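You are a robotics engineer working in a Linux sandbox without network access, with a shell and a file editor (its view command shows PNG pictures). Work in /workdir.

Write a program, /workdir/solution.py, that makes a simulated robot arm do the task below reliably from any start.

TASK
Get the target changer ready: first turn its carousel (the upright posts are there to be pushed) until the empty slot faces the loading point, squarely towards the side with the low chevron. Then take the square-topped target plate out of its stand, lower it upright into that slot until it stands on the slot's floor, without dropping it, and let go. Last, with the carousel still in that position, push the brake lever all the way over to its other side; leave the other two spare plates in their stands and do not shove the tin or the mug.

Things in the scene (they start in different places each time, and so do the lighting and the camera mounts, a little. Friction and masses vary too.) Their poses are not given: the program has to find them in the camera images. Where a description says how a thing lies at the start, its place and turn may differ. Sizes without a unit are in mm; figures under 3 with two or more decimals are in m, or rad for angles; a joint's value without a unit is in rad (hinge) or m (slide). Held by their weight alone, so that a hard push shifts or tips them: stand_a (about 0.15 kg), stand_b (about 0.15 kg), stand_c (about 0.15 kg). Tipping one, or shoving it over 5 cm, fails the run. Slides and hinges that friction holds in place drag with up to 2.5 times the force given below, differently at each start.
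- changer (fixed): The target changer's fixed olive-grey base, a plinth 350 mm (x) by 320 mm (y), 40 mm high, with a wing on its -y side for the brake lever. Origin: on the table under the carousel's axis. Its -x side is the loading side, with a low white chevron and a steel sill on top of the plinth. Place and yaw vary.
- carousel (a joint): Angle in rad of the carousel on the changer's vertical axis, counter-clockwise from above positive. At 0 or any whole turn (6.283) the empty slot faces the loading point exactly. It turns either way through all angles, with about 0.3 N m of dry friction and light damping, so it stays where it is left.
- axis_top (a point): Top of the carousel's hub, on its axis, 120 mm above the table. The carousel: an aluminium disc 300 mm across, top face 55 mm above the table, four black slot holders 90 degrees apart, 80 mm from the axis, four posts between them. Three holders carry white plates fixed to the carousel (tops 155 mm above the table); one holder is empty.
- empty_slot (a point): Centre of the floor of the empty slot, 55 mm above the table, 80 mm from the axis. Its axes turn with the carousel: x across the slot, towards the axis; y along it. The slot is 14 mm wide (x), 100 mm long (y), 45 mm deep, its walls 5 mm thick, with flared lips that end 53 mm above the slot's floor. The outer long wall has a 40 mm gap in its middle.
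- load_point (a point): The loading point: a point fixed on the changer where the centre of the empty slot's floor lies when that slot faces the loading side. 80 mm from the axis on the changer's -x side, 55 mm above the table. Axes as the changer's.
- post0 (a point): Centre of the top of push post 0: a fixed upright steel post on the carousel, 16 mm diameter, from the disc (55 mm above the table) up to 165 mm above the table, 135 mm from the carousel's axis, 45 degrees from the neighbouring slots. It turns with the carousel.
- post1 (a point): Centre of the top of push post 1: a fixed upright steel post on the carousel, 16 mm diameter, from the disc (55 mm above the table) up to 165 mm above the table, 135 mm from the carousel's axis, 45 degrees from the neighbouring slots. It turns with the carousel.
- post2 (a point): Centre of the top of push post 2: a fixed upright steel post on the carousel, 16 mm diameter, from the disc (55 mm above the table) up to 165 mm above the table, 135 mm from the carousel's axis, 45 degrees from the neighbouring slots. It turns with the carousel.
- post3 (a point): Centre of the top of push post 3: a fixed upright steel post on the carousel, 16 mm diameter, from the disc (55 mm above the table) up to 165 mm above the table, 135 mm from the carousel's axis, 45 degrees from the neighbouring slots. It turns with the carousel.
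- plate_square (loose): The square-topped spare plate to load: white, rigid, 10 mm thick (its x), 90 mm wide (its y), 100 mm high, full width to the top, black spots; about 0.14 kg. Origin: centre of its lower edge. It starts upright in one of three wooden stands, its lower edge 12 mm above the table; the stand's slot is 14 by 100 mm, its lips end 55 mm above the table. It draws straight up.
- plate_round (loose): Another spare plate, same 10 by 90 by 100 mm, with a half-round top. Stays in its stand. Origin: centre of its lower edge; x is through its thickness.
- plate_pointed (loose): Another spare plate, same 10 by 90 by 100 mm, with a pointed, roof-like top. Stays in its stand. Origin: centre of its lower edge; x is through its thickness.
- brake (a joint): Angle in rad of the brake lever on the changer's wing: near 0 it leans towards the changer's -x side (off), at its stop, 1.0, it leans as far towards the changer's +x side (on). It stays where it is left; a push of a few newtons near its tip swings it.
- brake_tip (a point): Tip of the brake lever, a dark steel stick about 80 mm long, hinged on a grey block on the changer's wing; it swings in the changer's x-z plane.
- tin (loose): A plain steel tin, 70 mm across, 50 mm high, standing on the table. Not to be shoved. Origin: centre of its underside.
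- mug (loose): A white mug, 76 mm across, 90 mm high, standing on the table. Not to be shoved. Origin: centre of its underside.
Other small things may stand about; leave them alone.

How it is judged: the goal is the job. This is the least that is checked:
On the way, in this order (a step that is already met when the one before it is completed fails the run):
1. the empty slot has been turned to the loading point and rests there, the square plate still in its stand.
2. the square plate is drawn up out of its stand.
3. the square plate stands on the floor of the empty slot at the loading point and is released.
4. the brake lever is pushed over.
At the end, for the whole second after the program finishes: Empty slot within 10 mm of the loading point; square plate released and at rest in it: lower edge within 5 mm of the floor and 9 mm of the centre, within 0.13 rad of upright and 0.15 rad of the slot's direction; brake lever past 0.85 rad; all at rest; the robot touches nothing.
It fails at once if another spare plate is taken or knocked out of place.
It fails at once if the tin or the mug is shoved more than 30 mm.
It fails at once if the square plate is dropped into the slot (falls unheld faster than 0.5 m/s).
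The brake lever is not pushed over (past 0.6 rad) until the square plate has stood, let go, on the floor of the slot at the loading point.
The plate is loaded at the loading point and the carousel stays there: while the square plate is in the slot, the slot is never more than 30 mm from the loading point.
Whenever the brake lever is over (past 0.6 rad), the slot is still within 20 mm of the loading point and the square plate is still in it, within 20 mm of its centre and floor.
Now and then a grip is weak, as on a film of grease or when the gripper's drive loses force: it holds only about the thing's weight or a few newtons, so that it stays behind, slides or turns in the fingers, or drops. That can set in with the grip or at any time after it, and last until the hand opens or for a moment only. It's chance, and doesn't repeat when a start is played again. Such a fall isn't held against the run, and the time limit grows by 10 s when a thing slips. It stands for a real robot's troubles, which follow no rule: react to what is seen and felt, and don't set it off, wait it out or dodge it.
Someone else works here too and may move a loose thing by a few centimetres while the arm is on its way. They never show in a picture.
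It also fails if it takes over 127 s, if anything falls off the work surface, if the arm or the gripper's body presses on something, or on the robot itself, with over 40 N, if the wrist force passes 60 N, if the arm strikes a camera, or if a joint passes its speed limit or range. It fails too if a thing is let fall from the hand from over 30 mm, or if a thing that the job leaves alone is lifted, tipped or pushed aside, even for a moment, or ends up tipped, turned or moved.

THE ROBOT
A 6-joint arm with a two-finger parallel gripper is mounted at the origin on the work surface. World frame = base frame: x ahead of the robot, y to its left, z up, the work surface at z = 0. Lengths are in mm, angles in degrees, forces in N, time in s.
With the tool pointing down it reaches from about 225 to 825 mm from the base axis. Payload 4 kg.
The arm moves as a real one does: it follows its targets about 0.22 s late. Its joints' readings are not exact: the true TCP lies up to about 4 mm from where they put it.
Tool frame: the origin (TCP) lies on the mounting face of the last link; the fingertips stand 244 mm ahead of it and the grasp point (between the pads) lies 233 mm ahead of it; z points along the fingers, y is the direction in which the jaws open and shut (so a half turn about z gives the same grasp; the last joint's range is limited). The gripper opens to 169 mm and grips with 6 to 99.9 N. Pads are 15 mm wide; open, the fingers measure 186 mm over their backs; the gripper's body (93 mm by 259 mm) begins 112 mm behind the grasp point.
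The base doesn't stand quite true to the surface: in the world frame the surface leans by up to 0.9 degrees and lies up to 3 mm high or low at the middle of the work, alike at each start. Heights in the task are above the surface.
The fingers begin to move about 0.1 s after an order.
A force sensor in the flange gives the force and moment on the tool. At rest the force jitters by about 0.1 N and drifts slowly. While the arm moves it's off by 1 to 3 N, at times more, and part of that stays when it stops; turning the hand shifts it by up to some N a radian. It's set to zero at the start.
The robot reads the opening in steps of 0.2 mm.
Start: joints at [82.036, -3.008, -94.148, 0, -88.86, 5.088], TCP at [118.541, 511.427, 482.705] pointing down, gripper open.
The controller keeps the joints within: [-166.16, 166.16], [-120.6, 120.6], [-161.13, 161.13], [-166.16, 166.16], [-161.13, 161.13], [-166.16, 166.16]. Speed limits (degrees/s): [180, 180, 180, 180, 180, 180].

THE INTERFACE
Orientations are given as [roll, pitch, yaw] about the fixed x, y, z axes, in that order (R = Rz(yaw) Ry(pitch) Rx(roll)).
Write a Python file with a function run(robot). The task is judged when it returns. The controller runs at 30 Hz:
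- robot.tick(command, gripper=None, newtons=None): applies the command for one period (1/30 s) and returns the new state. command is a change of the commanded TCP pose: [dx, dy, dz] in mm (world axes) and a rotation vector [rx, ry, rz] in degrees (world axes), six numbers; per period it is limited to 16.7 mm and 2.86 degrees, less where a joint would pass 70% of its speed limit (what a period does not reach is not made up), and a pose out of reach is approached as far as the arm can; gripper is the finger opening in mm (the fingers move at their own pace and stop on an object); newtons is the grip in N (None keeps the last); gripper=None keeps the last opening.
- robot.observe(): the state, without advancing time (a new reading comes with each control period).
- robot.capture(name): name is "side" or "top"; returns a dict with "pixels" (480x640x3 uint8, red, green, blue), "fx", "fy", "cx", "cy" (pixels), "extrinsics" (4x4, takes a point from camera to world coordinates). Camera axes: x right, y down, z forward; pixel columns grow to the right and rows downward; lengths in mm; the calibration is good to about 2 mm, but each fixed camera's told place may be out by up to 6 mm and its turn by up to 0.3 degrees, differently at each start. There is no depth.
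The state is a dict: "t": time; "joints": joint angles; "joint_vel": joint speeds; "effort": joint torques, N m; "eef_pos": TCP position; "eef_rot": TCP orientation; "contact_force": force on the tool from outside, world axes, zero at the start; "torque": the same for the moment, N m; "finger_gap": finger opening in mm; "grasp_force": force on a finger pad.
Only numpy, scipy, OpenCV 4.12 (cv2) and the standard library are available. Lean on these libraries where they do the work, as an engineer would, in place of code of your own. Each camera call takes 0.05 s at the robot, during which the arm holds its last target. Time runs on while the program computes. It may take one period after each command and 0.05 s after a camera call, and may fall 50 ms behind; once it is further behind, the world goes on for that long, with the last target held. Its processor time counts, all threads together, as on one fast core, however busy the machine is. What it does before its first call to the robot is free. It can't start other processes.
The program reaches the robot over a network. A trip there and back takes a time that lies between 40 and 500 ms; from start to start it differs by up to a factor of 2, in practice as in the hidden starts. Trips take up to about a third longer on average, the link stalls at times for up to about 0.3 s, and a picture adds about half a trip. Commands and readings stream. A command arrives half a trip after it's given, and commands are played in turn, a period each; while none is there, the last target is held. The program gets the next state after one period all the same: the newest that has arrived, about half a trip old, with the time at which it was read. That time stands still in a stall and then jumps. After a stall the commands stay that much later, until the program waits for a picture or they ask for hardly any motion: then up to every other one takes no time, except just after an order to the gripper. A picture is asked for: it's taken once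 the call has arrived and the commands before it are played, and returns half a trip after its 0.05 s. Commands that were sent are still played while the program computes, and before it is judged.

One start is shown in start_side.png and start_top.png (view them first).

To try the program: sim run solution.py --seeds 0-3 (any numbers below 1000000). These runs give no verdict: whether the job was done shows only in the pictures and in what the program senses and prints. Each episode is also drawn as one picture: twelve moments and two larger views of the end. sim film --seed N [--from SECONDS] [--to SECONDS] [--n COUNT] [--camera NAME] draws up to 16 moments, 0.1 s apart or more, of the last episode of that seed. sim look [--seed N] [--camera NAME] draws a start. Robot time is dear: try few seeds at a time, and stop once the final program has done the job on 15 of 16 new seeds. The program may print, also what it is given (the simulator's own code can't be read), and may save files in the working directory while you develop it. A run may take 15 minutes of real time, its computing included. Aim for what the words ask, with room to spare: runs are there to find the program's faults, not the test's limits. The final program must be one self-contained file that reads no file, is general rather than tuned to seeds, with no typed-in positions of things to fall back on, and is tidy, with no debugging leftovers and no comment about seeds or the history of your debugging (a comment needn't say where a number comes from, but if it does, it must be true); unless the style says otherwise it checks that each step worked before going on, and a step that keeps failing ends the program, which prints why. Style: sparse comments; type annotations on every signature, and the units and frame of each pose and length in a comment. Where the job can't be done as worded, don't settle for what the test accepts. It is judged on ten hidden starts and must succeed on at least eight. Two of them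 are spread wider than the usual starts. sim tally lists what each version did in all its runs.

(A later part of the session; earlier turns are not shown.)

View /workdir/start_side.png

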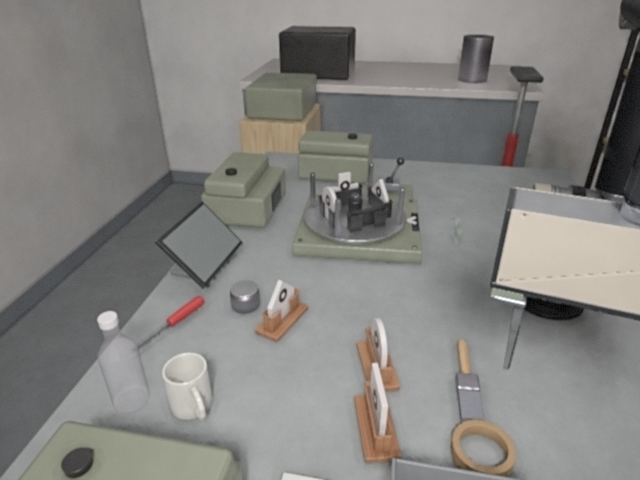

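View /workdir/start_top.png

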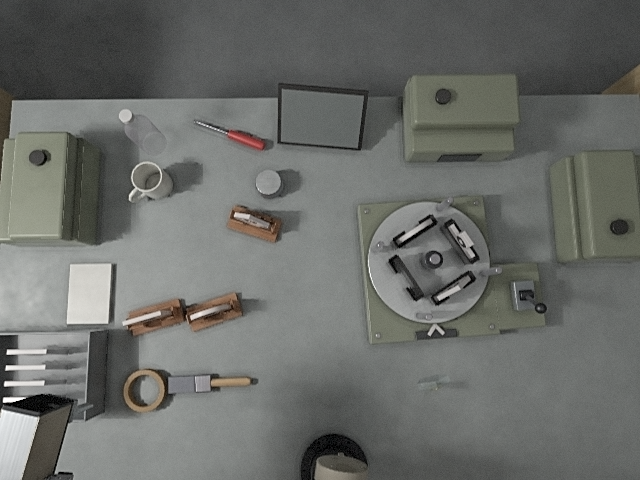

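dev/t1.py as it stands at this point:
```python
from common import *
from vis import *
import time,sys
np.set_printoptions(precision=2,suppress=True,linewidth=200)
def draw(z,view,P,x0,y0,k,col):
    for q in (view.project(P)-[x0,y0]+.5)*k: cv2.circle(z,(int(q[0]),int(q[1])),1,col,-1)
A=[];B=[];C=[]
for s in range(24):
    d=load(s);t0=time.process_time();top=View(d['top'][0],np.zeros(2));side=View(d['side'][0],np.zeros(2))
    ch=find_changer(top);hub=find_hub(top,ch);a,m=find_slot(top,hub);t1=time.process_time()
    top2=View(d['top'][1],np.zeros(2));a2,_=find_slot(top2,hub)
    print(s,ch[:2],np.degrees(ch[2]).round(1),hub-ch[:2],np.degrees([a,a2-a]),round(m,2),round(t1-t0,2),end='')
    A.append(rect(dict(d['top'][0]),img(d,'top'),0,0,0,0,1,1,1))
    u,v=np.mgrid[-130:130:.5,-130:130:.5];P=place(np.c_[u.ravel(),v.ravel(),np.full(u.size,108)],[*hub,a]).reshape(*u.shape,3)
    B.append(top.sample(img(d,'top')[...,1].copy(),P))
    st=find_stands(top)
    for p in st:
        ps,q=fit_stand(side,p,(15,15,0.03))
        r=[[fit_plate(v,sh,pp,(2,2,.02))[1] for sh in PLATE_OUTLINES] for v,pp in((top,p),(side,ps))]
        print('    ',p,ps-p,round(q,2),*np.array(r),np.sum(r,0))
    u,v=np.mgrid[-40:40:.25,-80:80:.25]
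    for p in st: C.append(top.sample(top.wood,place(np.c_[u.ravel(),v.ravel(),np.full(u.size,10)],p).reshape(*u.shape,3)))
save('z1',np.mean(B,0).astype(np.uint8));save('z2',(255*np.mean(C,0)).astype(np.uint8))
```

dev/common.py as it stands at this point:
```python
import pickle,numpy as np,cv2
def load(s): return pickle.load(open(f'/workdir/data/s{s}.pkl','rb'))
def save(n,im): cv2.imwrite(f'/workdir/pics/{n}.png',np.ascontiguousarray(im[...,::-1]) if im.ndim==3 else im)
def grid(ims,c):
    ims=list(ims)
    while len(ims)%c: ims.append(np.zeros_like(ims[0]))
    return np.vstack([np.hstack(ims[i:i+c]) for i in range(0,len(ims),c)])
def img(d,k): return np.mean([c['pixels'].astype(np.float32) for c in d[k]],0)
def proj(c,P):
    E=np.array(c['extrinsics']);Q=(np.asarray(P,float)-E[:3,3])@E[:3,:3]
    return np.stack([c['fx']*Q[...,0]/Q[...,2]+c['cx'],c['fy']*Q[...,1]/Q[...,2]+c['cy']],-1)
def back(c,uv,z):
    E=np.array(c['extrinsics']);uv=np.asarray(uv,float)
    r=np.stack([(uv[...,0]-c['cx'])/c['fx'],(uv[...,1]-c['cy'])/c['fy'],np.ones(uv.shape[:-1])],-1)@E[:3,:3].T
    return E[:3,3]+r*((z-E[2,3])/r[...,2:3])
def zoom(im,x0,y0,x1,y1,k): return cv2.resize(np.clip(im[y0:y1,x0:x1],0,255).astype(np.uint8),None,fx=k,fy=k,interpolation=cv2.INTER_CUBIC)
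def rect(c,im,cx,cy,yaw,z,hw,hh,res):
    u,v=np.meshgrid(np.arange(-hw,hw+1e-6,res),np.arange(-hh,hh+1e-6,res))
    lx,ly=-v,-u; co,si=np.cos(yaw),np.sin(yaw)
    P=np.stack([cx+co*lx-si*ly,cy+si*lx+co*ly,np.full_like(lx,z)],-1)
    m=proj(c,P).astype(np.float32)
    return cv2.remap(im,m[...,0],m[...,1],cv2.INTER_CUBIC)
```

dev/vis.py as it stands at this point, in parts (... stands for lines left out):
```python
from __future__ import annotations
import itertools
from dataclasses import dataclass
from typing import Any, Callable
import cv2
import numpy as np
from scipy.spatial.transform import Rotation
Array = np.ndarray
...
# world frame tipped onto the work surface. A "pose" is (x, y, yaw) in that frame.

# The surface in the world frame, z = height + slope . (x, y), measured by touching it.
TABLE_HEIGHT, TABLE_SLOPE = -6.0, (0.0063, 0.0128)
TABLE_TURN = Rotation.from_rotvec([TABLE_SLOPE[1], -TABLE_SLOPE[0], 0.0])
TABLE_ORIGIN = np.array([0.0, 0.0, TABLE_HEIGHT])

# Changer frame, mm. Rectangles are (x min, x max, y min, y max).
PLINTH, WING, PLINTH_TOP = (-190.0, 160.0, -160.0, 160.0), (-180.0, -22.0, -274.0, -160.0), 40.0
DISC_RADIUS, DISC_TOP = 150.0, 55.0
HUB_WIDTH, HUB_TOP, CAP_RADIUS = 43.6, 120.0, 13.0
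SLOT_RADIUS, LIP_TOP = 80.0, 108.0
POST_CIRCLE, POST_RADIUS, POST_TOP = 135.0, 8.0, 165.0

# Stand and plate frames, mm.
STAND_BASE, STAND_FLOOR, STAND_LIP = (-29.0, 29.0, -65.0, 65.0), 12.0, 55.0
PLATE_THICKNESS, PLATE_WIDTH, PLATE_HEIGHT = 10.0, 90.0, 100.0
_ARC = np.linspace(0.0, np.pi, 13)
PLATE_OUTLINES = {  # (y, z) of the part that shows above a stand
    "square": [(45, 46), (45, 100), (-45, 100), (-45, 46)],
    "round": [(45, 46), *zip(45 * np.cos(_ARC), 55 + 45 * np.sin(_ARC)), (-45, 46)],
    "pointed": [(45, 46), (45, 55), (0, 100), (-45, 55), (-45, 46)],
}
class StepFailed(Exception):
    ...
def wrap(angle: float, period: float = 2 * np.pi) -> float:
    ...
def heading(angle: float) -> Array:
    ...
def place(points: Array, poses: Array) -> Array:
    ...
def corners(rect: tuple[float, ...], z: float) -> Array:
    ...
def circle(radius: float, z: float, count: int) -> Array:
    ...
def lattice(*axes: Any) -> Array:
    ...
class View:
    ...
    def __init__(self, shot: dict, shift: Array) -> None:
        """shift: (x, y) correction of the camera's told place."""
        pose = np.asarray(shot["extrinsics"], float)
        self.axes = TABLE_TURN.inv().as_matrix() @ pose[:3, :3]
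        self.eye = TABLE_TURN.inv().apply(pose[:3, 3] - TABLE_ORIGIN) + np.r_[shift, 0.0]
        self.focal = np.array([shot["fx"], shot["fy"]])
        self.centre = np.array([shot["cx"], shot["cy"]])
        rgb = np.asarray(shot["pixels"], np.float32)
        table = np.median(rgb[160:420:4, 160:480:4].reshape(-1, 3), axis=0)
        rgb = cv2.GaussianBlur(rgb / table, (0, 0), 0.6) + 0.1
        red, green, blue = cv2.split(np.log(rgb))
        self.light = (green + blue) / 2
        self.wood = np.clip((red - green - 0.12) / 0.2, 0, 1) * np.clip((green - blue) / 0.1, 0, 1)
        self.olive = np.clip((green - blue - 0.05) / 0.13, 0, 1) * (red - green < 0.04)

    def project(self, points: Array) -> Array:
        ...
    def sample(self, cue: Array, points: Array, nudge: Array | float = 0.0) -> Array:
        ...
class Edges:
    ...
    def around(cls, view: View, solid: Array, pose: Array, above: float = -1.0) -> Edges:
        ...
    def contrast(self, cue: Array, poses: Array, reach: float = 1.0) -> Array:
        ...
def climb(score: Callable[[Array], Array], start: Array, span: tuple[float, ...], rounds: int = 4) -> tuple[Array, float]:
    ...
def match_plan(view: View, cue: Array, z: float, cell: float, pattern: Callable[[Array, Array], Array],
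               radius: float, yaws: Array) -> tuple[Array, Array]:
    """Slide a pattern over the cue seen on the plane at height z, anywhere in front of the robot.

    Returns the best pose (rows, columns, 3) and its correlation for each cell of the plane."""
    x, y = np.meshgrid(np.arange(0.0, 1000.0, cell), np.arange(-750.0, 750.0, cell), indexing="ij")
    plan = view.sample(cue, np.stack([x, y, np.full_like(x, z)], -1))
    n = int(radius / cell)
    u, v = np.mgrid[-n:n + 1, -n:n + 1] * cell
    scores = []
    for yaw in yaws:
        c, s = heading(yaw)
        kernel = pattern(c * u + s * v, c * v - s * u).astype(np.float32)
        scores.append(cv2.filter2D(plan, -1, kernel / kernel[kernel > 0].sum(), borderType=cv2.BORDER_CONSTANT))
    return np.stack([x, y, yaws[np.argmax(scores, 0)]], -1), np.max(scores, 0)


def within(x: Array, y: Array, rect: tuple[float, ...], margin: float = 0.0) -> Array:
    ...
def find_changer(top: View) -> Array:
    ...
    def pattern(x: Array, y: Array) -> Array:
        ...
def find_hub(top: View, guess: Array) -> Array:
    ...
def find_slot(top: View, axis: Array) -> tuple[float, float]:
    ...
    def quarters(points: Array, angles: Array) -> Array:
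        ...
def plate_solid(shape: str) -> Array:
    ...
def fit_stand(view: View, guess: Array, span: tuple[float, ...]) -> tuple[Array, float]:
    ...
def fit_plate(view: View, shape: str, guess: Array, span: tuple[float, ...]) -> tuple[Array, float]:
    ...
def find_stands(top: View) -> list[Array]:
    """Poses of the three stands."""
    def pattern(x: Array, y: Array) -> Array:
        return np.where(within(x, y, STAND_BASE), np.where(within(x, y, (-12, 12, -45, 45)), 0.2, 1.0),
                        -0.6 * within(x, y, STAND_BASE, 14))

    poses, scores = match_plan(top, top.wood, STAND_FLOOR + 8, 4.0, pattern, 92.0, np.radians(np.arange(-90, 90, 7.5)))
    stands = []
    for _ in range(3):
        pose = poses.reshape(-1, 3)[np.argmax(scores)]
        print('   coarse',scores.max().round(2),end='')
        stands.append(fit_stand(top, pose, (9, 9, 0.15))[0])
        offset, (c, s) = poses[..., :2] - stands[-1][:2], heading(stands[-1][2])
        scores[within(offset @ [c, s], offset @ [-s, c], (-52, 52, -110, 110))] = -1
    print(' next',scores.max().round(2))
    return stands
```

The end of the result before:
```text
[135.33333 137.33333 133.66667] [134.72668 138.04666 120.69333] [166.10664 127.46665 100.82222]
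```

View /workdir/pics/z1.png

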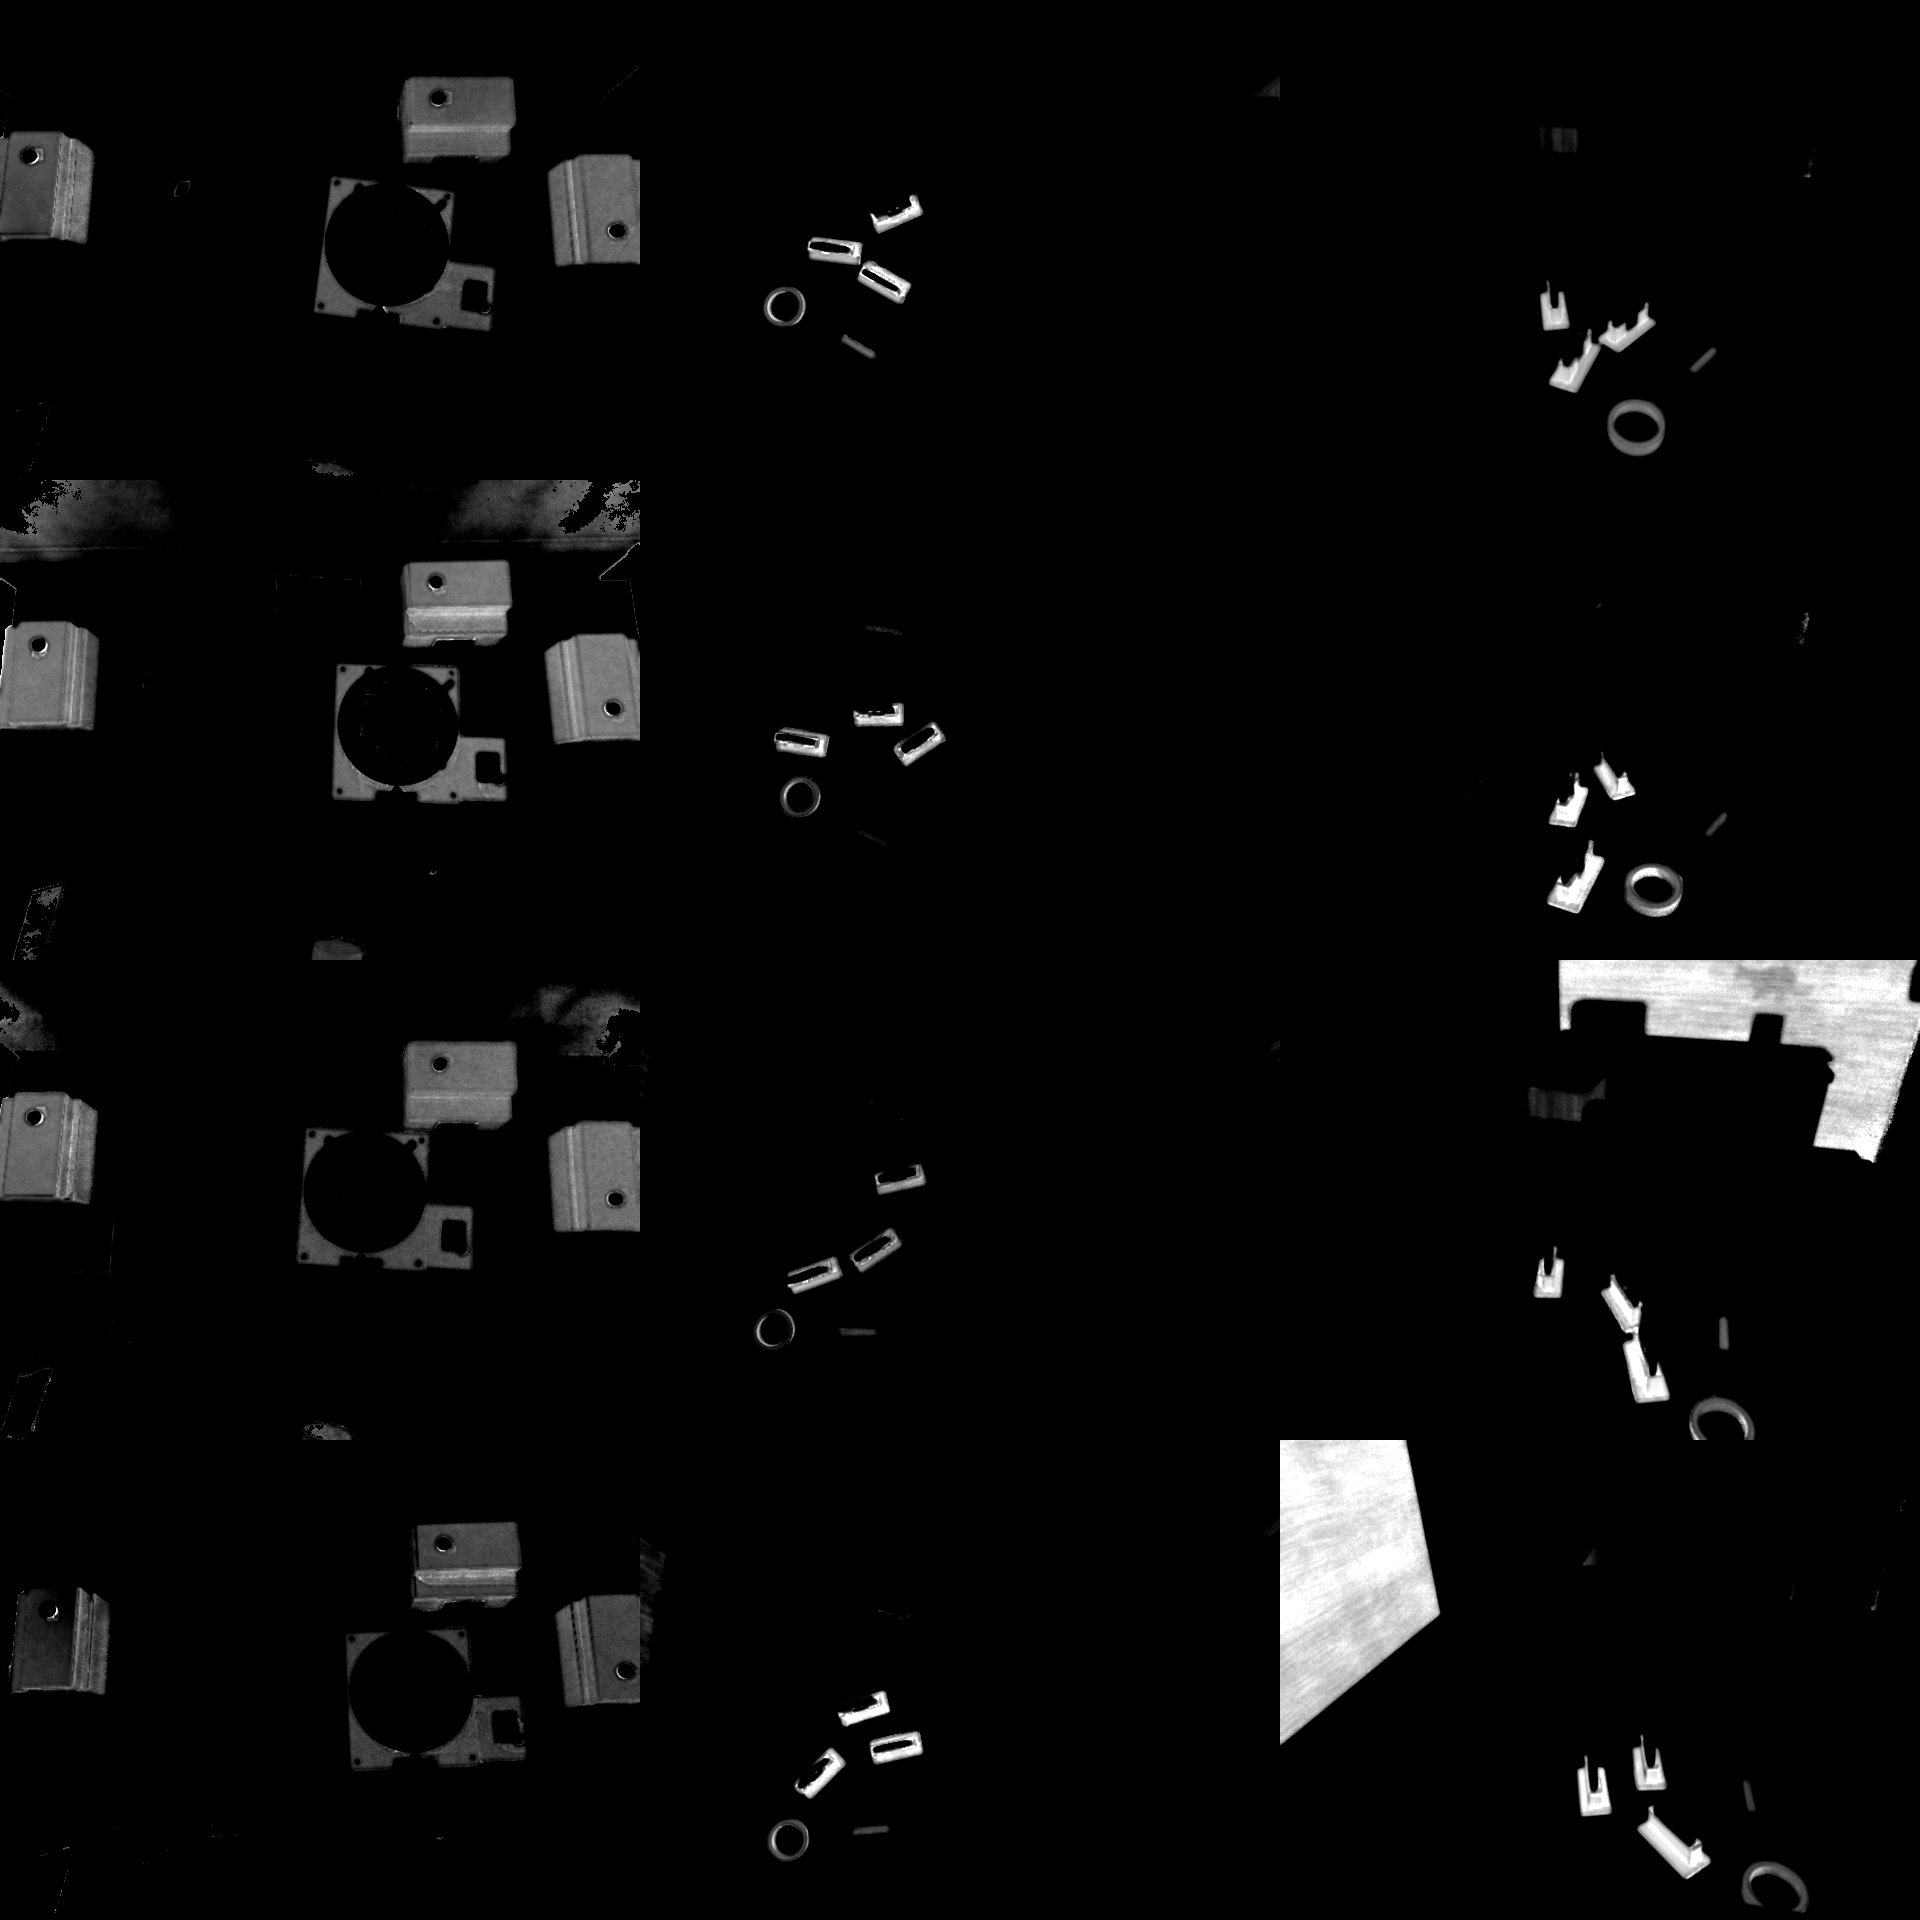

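```bash
cd /workdir/dev; sed -i 's|(green - blue - 0.05) / 0.13|(green - blue - 0.02) / 0.06|; s|(red - green - 0.12) / 0.2,|(red - green - 0.04) / 0.18,|' vis.py; python3 t1.py
```

View /workdir/pics/z1.png

View /workdir/pics/z2.png

```text
0 [ 551.71 -151.72] -7.7 [-0.32  0.19] [78.2  0. ] 0.7 0.43   coarse 0.82   coarse 0.74   coarse 0.65 next 0.27
     [464.36 203.56  -0.51] [-8.    2.16 -0.  ] 0.55 [0.77 0.98 0.98] [0.37 0.74 0.41] [1.14 1.72 1.39]
     [543.84 328.04  -0.12] [-8.    0.84  0.01] 0.59 [0.68 0.98 0.98] [0.27 0.5  0.7 ] [0.94 1.49 1.69]
     [639.   175.04   0.41] [-7.84  4.6   0.  ] 0.74 [0.86 0.65 0.28] [0.86 0.8  0.79] [1.72 1.45 1.06]
1 [ 542.68 -166.12] -3.0 [0.45 0.13] [80.  0.] 0.36 0.36   coarse 0.72   coarse 0.63   coarse 0.61 next 0.27
     [515.36 433.96  -0.17] [ 3.76 -9.4  -0.  ] 0.6 [0.7  0.97 0.96] [0.33 0.59 0.71] [1.02 1.56 1.67]
     [507.36 133.2    0.57] [  3.4  -10.    -0.01] 0.64 [0.81 0.91 0.89] [0.59 0.77 0.51] [1.4  1.69 1.4 ]
     [584.96 239.24  -0.01] [  3.76 -11.6    0.03] 0.67 [0.91 0.72 0.45] [0.6  0.47 0.33] [1.51 1.19 0.78]
2 [ 540.01 -222.72] -11.8 [0.   0.61] [16.8  0. ] 1.0 0.36   coarse 0.79   coarse 0.69   coarse 0.68 next 0.28
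     [455.4  175.84  -0.06] [1.4  6.16 0.01] 0.63 [0.94 0.96 0.96] [0.46 0.67 0.69] [1.4  1.63 1.64]
     [553.96 231.36  -0.1 ] [ 0.92  5.32 -0.03] 0.53 [0.96 0.87 0.83] [0.56 0.43 0.33] [1.53 1.3  1.16]
     [503.6  391.76   0.14] [0.   3.6  0.01] 0.71 [0.45 0.79 0.78] [0.62 0.67 0.96] [1.08 1.45 1.73]
3 [ 524.33 -192.28] 1.2 [0.67 1.07] [103.2   0. ] 0.56 0.37   coarse 0.63   coarse 0.56   coarse 0.55 next 0.25
     [633.44 192.96  -0.06] [ 1.84 -2.44  0.03] 0.57 [0.43 0.89 0.89] [0.28 0.46 0.54] [0.71 1.35 1.43]
     [509.24 220.36   0.6 ] [-0.24 -2.48  0.01] 0.34 [0.83 0.93 0.88] [0.5  0.75 0.63] [1.33 1.68 1.51]
     [490.   363.84   0.41] [ 0.24  0.16 -0.02] 0.66 [0.87 0.76 0.61] [0.91 0.81 0.8 ] [1.78 1.57 1.41]
4 [ 516.92 -175.49] 5.3 [0.67 1.01] [-45.4   0. ] 0.92 0.43   coarse 0.66   coarse 0.66   coarse 0.65 next 0.25
     [547.64 256.04  -0.05] [3.   2.84 0.03] 0.53 [0.88 0.79 0.75] [0.48 0.42 0.33] [1.37 1.21 1.08]
     [494.64 428.16   0.15] [1.6  1.8  0.03] 0.66 [0.54 0.81 0.78] [0.6  0.87 0.82] [1.14 1.68 1.6 ]
     [645.44 209.44  -0.16] [4.16 4.   0.03] 0.55 [0.46 0.86 0.87] [0.14 0.46 0.72] [0.6  1.32 1.59]
5 [ 531.47 -235.8 ] 5.3 [0.19 1.07] [-63.4   0. ] 1.11 0.37   coarse 0.69   coarse 0.68   coarse 0.6 next 0.22
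     [455.64 267.64   0.24] [ 1.   -3.24  0.02] 0.69 [0.83 0.97 0.96] [0.61 0.82 0.8 ] [1.45 1.79 1.76]
     [511.2  399.4   -0.01] [-0.4  -5.16  0.02] 0.55 [0.54 0.95 0.96] [0.28 0.48 0.61] [0.82 1.43 1.56]
     [659.2  284.     0.09] [ 2.   -2.4   0.04] 0.48 [0.85 0.66 0.2 ] [0.48 0.35 0.25] [1.33 1.02 0.45]
6 [ 588.09 -100.92] -2.8 [-0.13  0.8 ] [-92.4   0. ] 0.78 0.38   coarse 0.72   coarse 0.63   coarse 0.58 next 0.21
     [375.72 372.24   0.36] [ 4.24  4.16 -0.  ] 0.67 [0.92 0.89 0.88] [0.81 0.65 0.42] [1.73 1.54 1.3 ]
     [440.44 220.64   0.61] [ 2.48  4.52 -0.01] 0.44 [0.78 0.92 0.91] [0.55 0.83 0.6 ] [1.33 1.75 1.51]
     [623.56 165.8    0.24] [ 3.    1.   -0.01] 0.75 [0.69 0.94 0.95] [0.64 0.84 0.97] [1.33 1.78 1.92]
7 [ 553.81 -188.28] -7.7 [-0.99  0.61] [-64.8   0. ] 0.83 0.41   coarse 0.71   coarse 0.57   coarse 0.55 next 0.19
     [464.44 252.84  -0.  ] [4.4  0.24 0.01] 0.57 [0.69 0.98 0.98] [0.45 0.66 0.68] [1.14 1.64 1.66]
     [530.96 358.2    0.44] [ 4.6   1.24 -0.01] 0.68 [-0.03  0.54  0.56] [0.56 0.69 0.9 ] [0.53 1.23 1.46]
     [567.6  124.6    0.11] [3.6  1.84 0.02] 0.57 [0.97 0.85 0.73] [0.73 0.64 0.62] [1.69 1.49 1.35]
8 [ 560.48 -171.56] -0.9 [-0.19  0.93] [120.6   0. ] 0.7 0.39   coarse 0.87   coarse 0.79   coarse 0.79 next 0.77
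     [ 978.04 -683.08   -0.01] [-25.68  -6.68  -0.06] 0.0 [-0.09  0.04  0.11] [-0.02 -0.03 -0.03] [-0.11  0.    0.08]
     [981.96 686.8    0.  ] [ -6.   -25.68   0.04] 0.12 [0.06 0.21 0.13] [-0.03 -0.02  0.03] [0.03 0.19 0.16]
     [980.96 197.16   0.03] [ -1.4  -17.4   -0.03] 0.39 [-0.01 -0.03  0.03] [0.04 0.02 0.  ] [ 0.03 -0.01  0.03]
9 [ 561.72 -145.08] 4.6 [0.67 1.26] [90.6  0. ] 0.4 0.39   coarse 0.77   coarse 0.66   coarse 0.63 next 0.24
     [468.04 219.64  -0.28] [-4.84  8.    0.04] 0.46 [0.75 0.98 0.98] [0.34 0.55 0.66] [1.09 1.53 1.64]
     [493.84 400.8   -0.08] [-7.    5.76  0.03] 0.47 [0.71 0.95 0.94] [0.48 0.69 0.65] [1.19 1.64 1.59]
     [574.64 243.44  -0.15] [-6.84  8.    0.05] 0.49 [0.97 0.84 0.8 ] [0.48 0.39 0.24] [1.46 1.23 1.04]
10 [542.01 -72.09] -10.0 [-0.26  0.74] [-6.8  0. ] 0.81 0.38   coarse 0.71   coarse 0.63   coarse 0.57 next 0.26
     [422.2  324.4    0.22] [-1.    2.56  0.  ] 0.56 [0.7  0.95 0.95] [0.54 0.75 0.77] [1.24 1.71 1.71]
     [729.16 275.8    0.13] [0.4  4.6  0.04] 0.34 [0.07 0.34 0.48] [0.36 0.48 0.66] [0.43 0.82 1.14]
     [553.2  315.     0.37] [-1.4   2.4  -0.01] 0.31 [0.84 0.72 0.54] [0.67 0.68 0.71] [1.52 1.4  1.25]
11 [ 584.48 -117.52] 13.5 [1.33 1.07] [-67.4   0. ] 0.87 0.44   coarse 0.78   coarse 0.66   coarse 0.64 next 0.32
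     [415.6  253.04   0.28] [13.92 -5.24 -0.02] 0.53 [0.65 0.95 0.95] [0.46 0.6  0.82] [1.11 1.55 1.77]
     [550.4  165.44  -0.07] [14.16 -5.68  0.05] 0.38 [0.79 0.93 0.92] [0.34 0.59 0.56] [1.13 1.52 1.48]
     [544.04 345.24   0.46] [15.6  -3.84 -0.01] 0.53 [0.74 0.54 0.15] [0.77 0.76 0.74] [1.51 1.3  0.88]
12 [ 538.85 -172.28] 5.2 [-0.45  0.88] [-130.8    0. ] 0.66 0.44   coarse 0.8   coarse 0.76   coarse 0.67 next 0.26
     [433.44 265.64   0.06] [ 1.4  -4.4   0.01] 0.75 [0.74 0.99 0.99] [0.66 0.9  0.84] [1.4  1.89 1.82]
     [536.36 370.96   0.  ] [ 0.64 -4.4  -0.  ] 0.63 [0.56 0.95 0.96] [0.31 0.49 0.59] [0.87 1.44 1.55]
     [539.04 141.36   0.15] [ 3.   -4.12  0.02] 0.72 [0.99 0.94 0.89] [0.78 0.71 0.68] [1.77 1.66 1.57]
13 [ 509.48 -196.51] -7.0 [0.45 0.48] [-127.8    0.2] 0.71 0.42   coarse 0.74   coarse 0.7   coarse 0.62 next 0.26
     [432.88 237.76   0.16] [-6.   -8.76  0.01] 0.69 [0.73 0.98 0.98] [0.6  0.82 0.83] [1.34 1.8  1.81]
     [527.24 393.28  -0.31] [-7.24 -8.76  0.01] 0.55 [0.73 0.99 0.98] [0.2  0.47 0.47] [0.93 1.46 1.45]
     [547.2  188.04  -0.01] [-6.4  -8.84  0.02] 0.6 [0.94 0.89 0.84] [0.39 0.32 0.29] [1.33 1.21 1.13]
14 [ 530.44 -131.12] -3.7 [0.93 0.93] [-42.   0.] 0.79 0.41   coarse 0.67   coarse 0.63   coarse 0.56 next 0.22
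     [467.96 252.2   -0.13] [ 6.24 -5.16  0.01] 0.44 [0.91 0.99 0.99] [0.45 0.61 0.62] [1.36 1.6  1.61]
     [488.24 378.64  -0.09] [ 6.   -3.56 -0.01] 0.57 [0.76 0.99 0.99] [0.41 0.61 0.72] [1.17 1.6  1.71]
     [669.4  260.24   0.14] [ 6.84 -8.44  0.  ] 0.63 [0.81 0.63 0.3 ] [0.76 0.58 0.4 ] [1.57 1.21 0.7 ]
15 [ 596.2  -101.75] 1.9 [2.13 2.61] [-44.   0.] 0.83 0.42   coarse 0.65   coarse 0.65   coarse 0.53 next 0.19
     [449.36 317.8   -0.2 ] [-3.76 -0.84 -0.01] 0.6 [0.95 0.89 0.88] [0.6  0.43 0.25] [1.55 1.32 1.14]
     [409.64 191.16  -0.12] [-3.6   1.32  0.01] 0.56 [0.86 0.99 0.99] [0.74 0.88 0.76] [1.6  1.87 1.75]
     [664.48 255.64  -0.55] [-6.16 -3.76  0.  ] 0.69 [0.52 0.91 0.92] [0.17 0.42 0.84] [0.69 1.33 1.76]
16 [ 535.09 -195.67] 0.8 [2.06 2.19] [129.6   0. ] 0.88 0.42   coarse 0.79   coarse 0.63   coarse 0.62 next 0.28
     [406.8  197.64   0.18] [ 8.4  -4.16  0.01] 0.7 [0.84 0.99 0.99] [0.54 0.73 0.68] [1.38 1.72 1.67]
     [345.6  391.04   0.79] [ 7.76 -2.24  0.01] 0.58 [0.39 0.8  0.88] [0.17 0.3  0.62] [0.56 1.1  1.5 ]
     [508.56 283.04   0.29] [ 8.4 -4.   0. ] 0.76 [0.91 0.77 0.65] [0.8  0.78 0.78] [1.71 1.55 1.44]
17 [587.8  -14.19] -9.6 [0.  1.2] [70.6  0. ] 0.73 0.42   coarse 0.5   coarse 0.47   coarse 0.46 next 0.15
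     [572.64 464.2   -0.5 ] [  6.76 -11.6    0.01] 0.45 [0.72 0.95 0.96] [0.3  0.77 0.26] [1.02 1.72 1.22]
     [569.72 289.    -0.01] [  7.76 -14.56   0.03] 0.49 [0.59 0.98 0.99] [0.34 0.56 0.84] [0.92 1.55 1.83]
     [377.8  263.52  -0.39] [  6.   -15.     0.02] 0.51 [0.95 0.89 0.86] [0.75 0.55 0.33] [1.7  1.44 1.19]
18 [ 527.52 -220.28] -12.2 [1.2  0.67] [-56.4   0. ] 1.01 0.41   coarse 0.8   coarse 0.7   coarse 0.7 next 0.25
     [472.44 131.36  -0.44] [-1.32  4.68 -0.01] 0.57 [0.99 0.92 0.9 ] [0.57 0.32 0.02] [1.56 1.24 0.92]
     [511.   367.68   0.03] [-1.    2.16 -0.01] 0.58 [0.56 0.9  0.89] [0.38 0.57 0.73] [0.94 1.47 1.62]
     [636.6  202.84  -0.51] [-1.6   3.6   0.01] 0.64 [0.7  0.93 0.92] [0.37 0.71 0.23] [1.06 1.64 1.15]
19 [ 542.92 -232.16] -1.4 [0.13 0.8 ] [-1.  0.] 0.87 0.5   coarse 0.82   coarse 0.78   coarse 0.6 next 0.28
     [409.8  226.76  -0.25] [ 3.6  -7.48  0.01] 0.63 [0.67 0.93 0.93] [0.27 0.49 0.61] [0.93 1.42 1.54]
     [533.4  233.64  -0.39] [ 4.76 -8.24 -0.01] 0.48 [0.96 0.88 0.88] [0.52 0.28 0.02] [1.48 1.16 0.9 ]
     [506.36 396.84   0.23] [ 3.6  -9.36  0.01] 0.71 [0.41 0.78 0.76] [0.59 0.94 0.85] [1.   1.72 1.61]
20 [ 533.93 -178.6 ] -11.6 [0.35 1.12] [-136.8    0.2] 0.68 0.44   coarse 0.79   coarse 0.78   coarse 0.59 next 0.19
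     [394.36 168.96  -0.13] [6.6  0.76 0.01] 0.6 [0.98 0.98 0.98] [0.36 0.52 0.8 ] [1.34 1.5  1.78]
     [450.56 324.4   -0.37] [ 7.   -0.6   0.01] 0.54 [0.95 0.89 0.88] [0.58 0.37 0.12] [1.54 1.26 1.  ]
     [660.2  195.04  -0.38] [ 5.6  -2.4   0.02] 0.57 [0.65 0.99 0.99] [0.3  0.66 0.29] [0.95 1.65 1.28]
21 [534.97 -82.64] 8.1 [0.35 0.19] [-88.8   0. ] 0.73 0.45   coarse 0.72   coarse 0.61   coarse 0.55 next 0.25
     [419.2  243.08  -0.33] [-10.    -5.56   0.02] 0.6 [0.68 0.94 0.94] [0.36 0.62 0.51] [1.04 1.56 1.45]
     [574.36 289.6   -0.04] [-12.    -5.6    0.02] 0.64 [0.9  0.8  0.76] [0.53 0.41 0.3 ] [1.42 1.21 1.06]
     [530.6  469.84   0.03] [-11.44  -7.16   0.  ] 0.64 [0.54 0.83 0.85] [0.34 0.6  0.8 ] [0.88 1.43 1.64]
22 [ 579.47 -112.2 ] 12.1 [-0.61 -0.19] [9.6 0. ] 0.79 0.41   coarse 0.8   coarse 0.7   coarse 0.59 next 0.22
     [342.88 125.4   -0.42] [-0.76 -4.52  0.03] 0.47 [0.97 0.98 0.98] [0.45 0.74 0.52] [1.42 1.72 1.5 ]
     [419.24 318.96   0.19] [-0.4  -4.16  0.  ] 0.57 [0.89 0.87 0.86] [0.8  0.82 0.82] [1.69 1.69 1.67]
     [622.2  232.64   0.18] [-0.16 -2.16  0.02] 0.54 [0.52 0.96 0.98] [0.52 0.66 0.91] [1.04 1.62 1.9 ]
23 [556.81 -63.28] 3.5 [0.32 0.67] [38.6  0. ] 0.74 0.46   coarse 0.75   coarse 0.74   coarse 0.68 next 0.25
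     [507.6  202.04  -0.16] [-0.76 -0.92  0.02] 0.52 [0.77 1.   1.  ] [0.34 0.61 0.72] [1.11 1.61 1.71]
     [342.36 326.04   0.38] [-2.4  -1.52 -0.01] 0.54 [0.94 0.88 0.88] [0.5  0.39 0.23] [1.44 1.27 1.12]
     [500.96 390.56  -0.19] [-2.4   1.    0.01] 0.5 [0.79 1.   1.  ] [0.37 0.66 0.38] [1.15 1.66 1.38]
```

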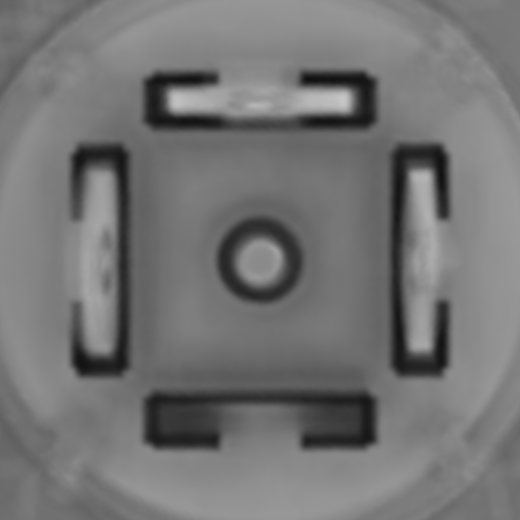

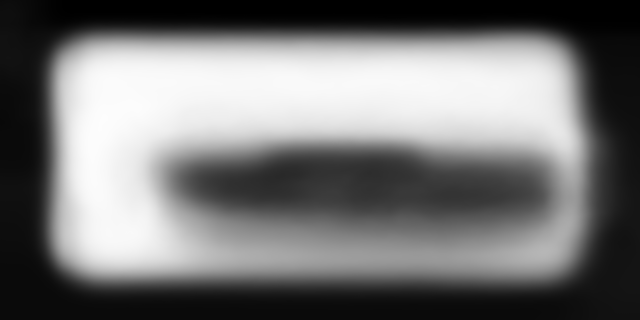

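```bash
cd /workdir/dev; python3 - <<'E'
s=open('vis.py').read()
s=s.replace("(-29.0, 29.0, -65.0, 65.0)","(-30.0, 30.0, -65.0, 65.0)")
s=s.replace("    return np.stack([x, y, yaws[np.argmax(scores, 0)]], -1), np.max(scores, 0)","    return np.stack([x, y, yaws[np.argmax(scores, 0)]], -1), np.max(scores, 0) * (np.hypot(x, y) < REACH)")
s=s.replace("# Changer frame","REACH = 825.0\n\n# Changer frame")
s=s.replace("        print('   coarse',scores.max().round(2),end='')\n","").replace("    print(' next',scores.max().round(2))\n","")
open('vis.py','w').write(s)
E
cat > t2.py <<'E'
from common import *
from vis import *
np.set_printoptions(precision=2,suppress=True,linewidth=200)
B=[];K=[];S=[];ims=[]
for s in range(24):
    d=load(s);top=View(d['top'][0],np.zeros(2));side=View(d['side'][0],np.zeros(2))
    ch=find_changer(top);hub=find_hub(top,ch);chh=np.r_[hub,ch[2]]
    base=Edges.around(side,np.vstack([corners(PLINTH,0),corners(PLINTH,40)]),ch);disc=Edges.around(side,circle(150,55,60),ch)
    cs=climb(lambda p:base.contrast(side.olive,p,2).sum(-1)-disc.contrast(side.olive,p,2).sum(-1),ch,(18,24,0),5)[0]
    u,v=np.mgrid[-200:0:.4,20:180:.4];S.append(side.sample(side.light,place(np.c_[u.ravel(),np.full(u.size,-225),v.ravel()],cs).reshape(*u.shape,3)).T[::-1])
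    u,v=np.mgrid[-200:0:.4,-290:-130:.4];B.append(top.sample(top.light,place(np.c_[u.ravel(),v.ravel(),np.full(u.size,140)],chh).reshape(*u.shape,3)).T[::-1])
    g=place([[-138,-225,0]],chh)[0];e=Edges.around(top,circle(12,140,24),g)
    k,q=climb(lambda p:-np.tanh(e.contrast(top.light,p)/.5).mean(-1),g,(12,9,0))
    c,sn=heading(ch[2]);k=(k[:2]-hub);k=np.array([k@[c,sn],k@[-sn,c]])
    st=find_stands(top);M=[]
    for p in st:
        ps,_=fit_stand(side,p,(21,21,0.03))
        r=np.sum([[fit_plate(v,sh,pp,(2,2,.02))[1] for sh in PLATE_OUTLINES] for v,pp in((top,p),(side,ps))],0);M.append(r[0]-r[1:].max())
    p=st[np.argmax(M)];e=Edges.around(top,corners((-5,5,-45,45),112),p)
    f,w=climb(lambda p:np.tanh(e.contrast(top.light,p)/.4).mean(-1),p,(4,6,.06))
    f2,w2=fit_plate(top,'square',p,(4,6,.06));ps,_=fit_stand(side,p,(21,21,0.03));f3,w3=fit_plate(side,'square',ps,(4,6,.06))
    D=np.array([1,1,57.3])
    print(s,k,round(q,2),np.sort(M)[::-1],(f-p)*D,round(w,2),(f2-p)*D,(ps-p)[2]*57.3//.1/10,(f3-ps)*D,round(w3,2))
    x,y=side.project(np.r_[ps[:2],70]).astype(int);z=zoom(d['side'][0]['pixels'],x-40,y-45,x+40,y+45,3)
    for q in (side.project(place(plate_solid('square'),f3))-[x-40,y-45]+.5)*3: cv2.circle(z,(int(q[0]),int(q[1])),1,(255,0,0),-1)
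    ims.append(z)
save('z1',np.clip(np.hstack([np.exp(np.mean(B,0)),np.exp(np.mean(S,0))])*140,0,255).astype(np.uint8));save('z2',grid(ims,8))
E
python3 t2.py
```

View /workdir/pics/z1.png

View /workdir/pics/z2.png

```text
0 [-130.22 -220.92] 0.88 [ 0.26 -0.58 -0.75] [-0.59  1.2  -0.28] 0.73 [-0.32  1.68 -0.46] -0.3 [-1.87  2.8   0.28] 0.86
1 [-132.94 -219.45] 0.6 [ 0.3  -0.28 -0.63] [-0.09 -1.2   0.28] 0.82 [ 0.   -0.48  0.28] 2.5 [ 0.8   3.6  -0.46] 0.6
2 [-131.69 -222.04] 0.88 [ 0.22 -0.22 -0.65] [-0.21  1.62 -0.33] 0.9 [ 0.32  2.48 -0.41] -0.5 [-0.32  6.8   2.98] 0.58
3 [-133.68 -221.8 ] 0.86 [ 0.21 -0.34 -0.74] [-0.93  0.    0.28] 0.8 [-0.53 -0.32 -0.92] -0.4 [-0.59 -1.92  0.96] 0.91
4 [-131.14 -220.33] 0.84 [ 0.16 -0.53 -1.05] [-0.53 -0.61  0.57] 0.81 [-0.21 -0.32 -0.69] 2.6 [0.   6.8  0.28] 0.5
5 [-134.8  -219.27] 0.87 [ 0.31 -0.35 -0.77] [-0.09  0.32  0.96] 0.8 [ 0.32  0.32 -0.87] 3.1 [-0.53  4.8   0.18] 0.48
6 [-135.15 -220.95] 0.8 [ 0.19 -0.42 -0.6 ] [ 0.   -0.48  0.39] 0.79 [ 0.75 -0.48  0.18] -1.0 [-1.33  0.8   0.18] 0.81
7 [-130.09 -220.9 ] 0.9 [ 0.21 -0.52 -0.96] [-2.22  1.65  0.28] 0.85 [-1.65  2.    0.46] 1.5 [ 0.21  0.56 -0.96] 0.72
8 [-137.12 -220.19] 0.9 [ 0.15 -0.47 -0.5 ] [-1.55  0.45  0.61] 0.73 [-1.33  0.48 -0.69] 0.5 [-0.59  2.08  0.  ] 0.74
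9 [-135.27 -221.01] 0.84 [ 0.22 -0.43 -0.57] [-0.53  0.35  0.18] 0.89 [ 0.    1.2  -0.96] 3.3 [-1.33  9.36  1.51] 0.56
10 [-137.34 -219.52] 0.79 [ 0.12 -0.47 -0.7 ] [-0.7  -1.55  0.42] 0.76 [-0.59 -1.52 -0.5 ] -0.9 [-0.75  6.24  0.96] 0.69
11 [-131.2  -220.66] 0.76 [ 0.21 -0.4  -0.66] [0.93 0.8  0.46] 0.69 [ 1.12  1.2  -0.41] -0.2 [-1.55  2.64  1.15] 0.77
12 [-135.05 -219.05] 0.77 [ 0.11 -0.49 -0.67] [0.17 0.35 0.26] 0.92 [0.59 0.48 0.18] 1.2 [0.8  3.36 0.64] 0.78
13 [-129.85 -222.59] 0.72 [ 0.12 -0.47 -0.55] [-1.42 -1.39 -0.11] 0.85 [-1.01 -1.52 -1.33] 1.2 [0.59 9.04 2.29] 0.41
14 [-133.58 -221.52] 0.81 [ 0.37 -0.25 -0.56] [-0.45  0.   -0.64] 0.74 [-0.32  0.   -1.24] 1.1 [-0.75  3.44 -0.46] 0.76
15 [-130.26 -221.24] 0.72 [ 0.22 -0.27 -1.05] [ 0.71 -0.61 -0.26] 0.92 [ 0.91 -0.32 -0.64] 1.0 [1.55 6.16 1.33] 0.62
16 [-133.   -221.88] 0.87 [ 0.16 -0.37 -0.94] [ 0.21 -0.38  0.15] 0.84 [ 0.    0.   -1.15] 0.6 [-0.8   2.4   0.18] 0.8
17 [-134.17 -219.87] 0.83 [ 0.28 -0.7  -0.9 ] [-1.33 -1.68 -0.11] 0.88 [-1.12 -1.2   0.18] 1.4 [-0.8   2.32 -1.6 ] 0.75
18 [-128.31 -220.58] 0.71 [ 0.31 -0.59 -0.69] [0.53 0.45 0.15] 0.96 [0.75 0.8  0.  ] 1.3 [0.8  5.04 2.7 ] 0.59
19 [-133.74 -219.81] 0.83 [ 0.31 -0.61 -0.72] [ 0.   -1.2  -0.61] 0.9 [ 0.53 -1.2  -0.28] -1.3 [-0.53  1.2   1.19] 0.52
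20 [-137.41 -221.82] 0.77 [ 0.28 -0.44 -0.7 ] [ 0.32  0.67 -0.46] 0.93 [0.53 1.68 0.  ] 0.4 [-1.65  3.52 -0.09] 0.58
21 [-130.4  -222.03] 0.88 [ 0.21 -0.52 -0.77] [-1.12 -1.12 -1.26] 0.81 [-1.01 -1.12 -2.02] 0.4 [-0.53  7.44  2.11] 0.55
22 [-130.4  -221.91] 0.81 [ 0.   -0.31 -0.92] [-0.32 -1.2   1.04] 0.71 [-0.21 -1.52 -0.28] 0.0 [-1.87  5.28  0.46] 0.81
23 [-130.68 -220.64] 0.86 [ 0.17 -0.51 -0.62] [-0.21 -0.99  0.24] 0.89 [ 0.   -1.12 -0.18] -0.9 [-0.21  4.32  0.28] 0.5
```

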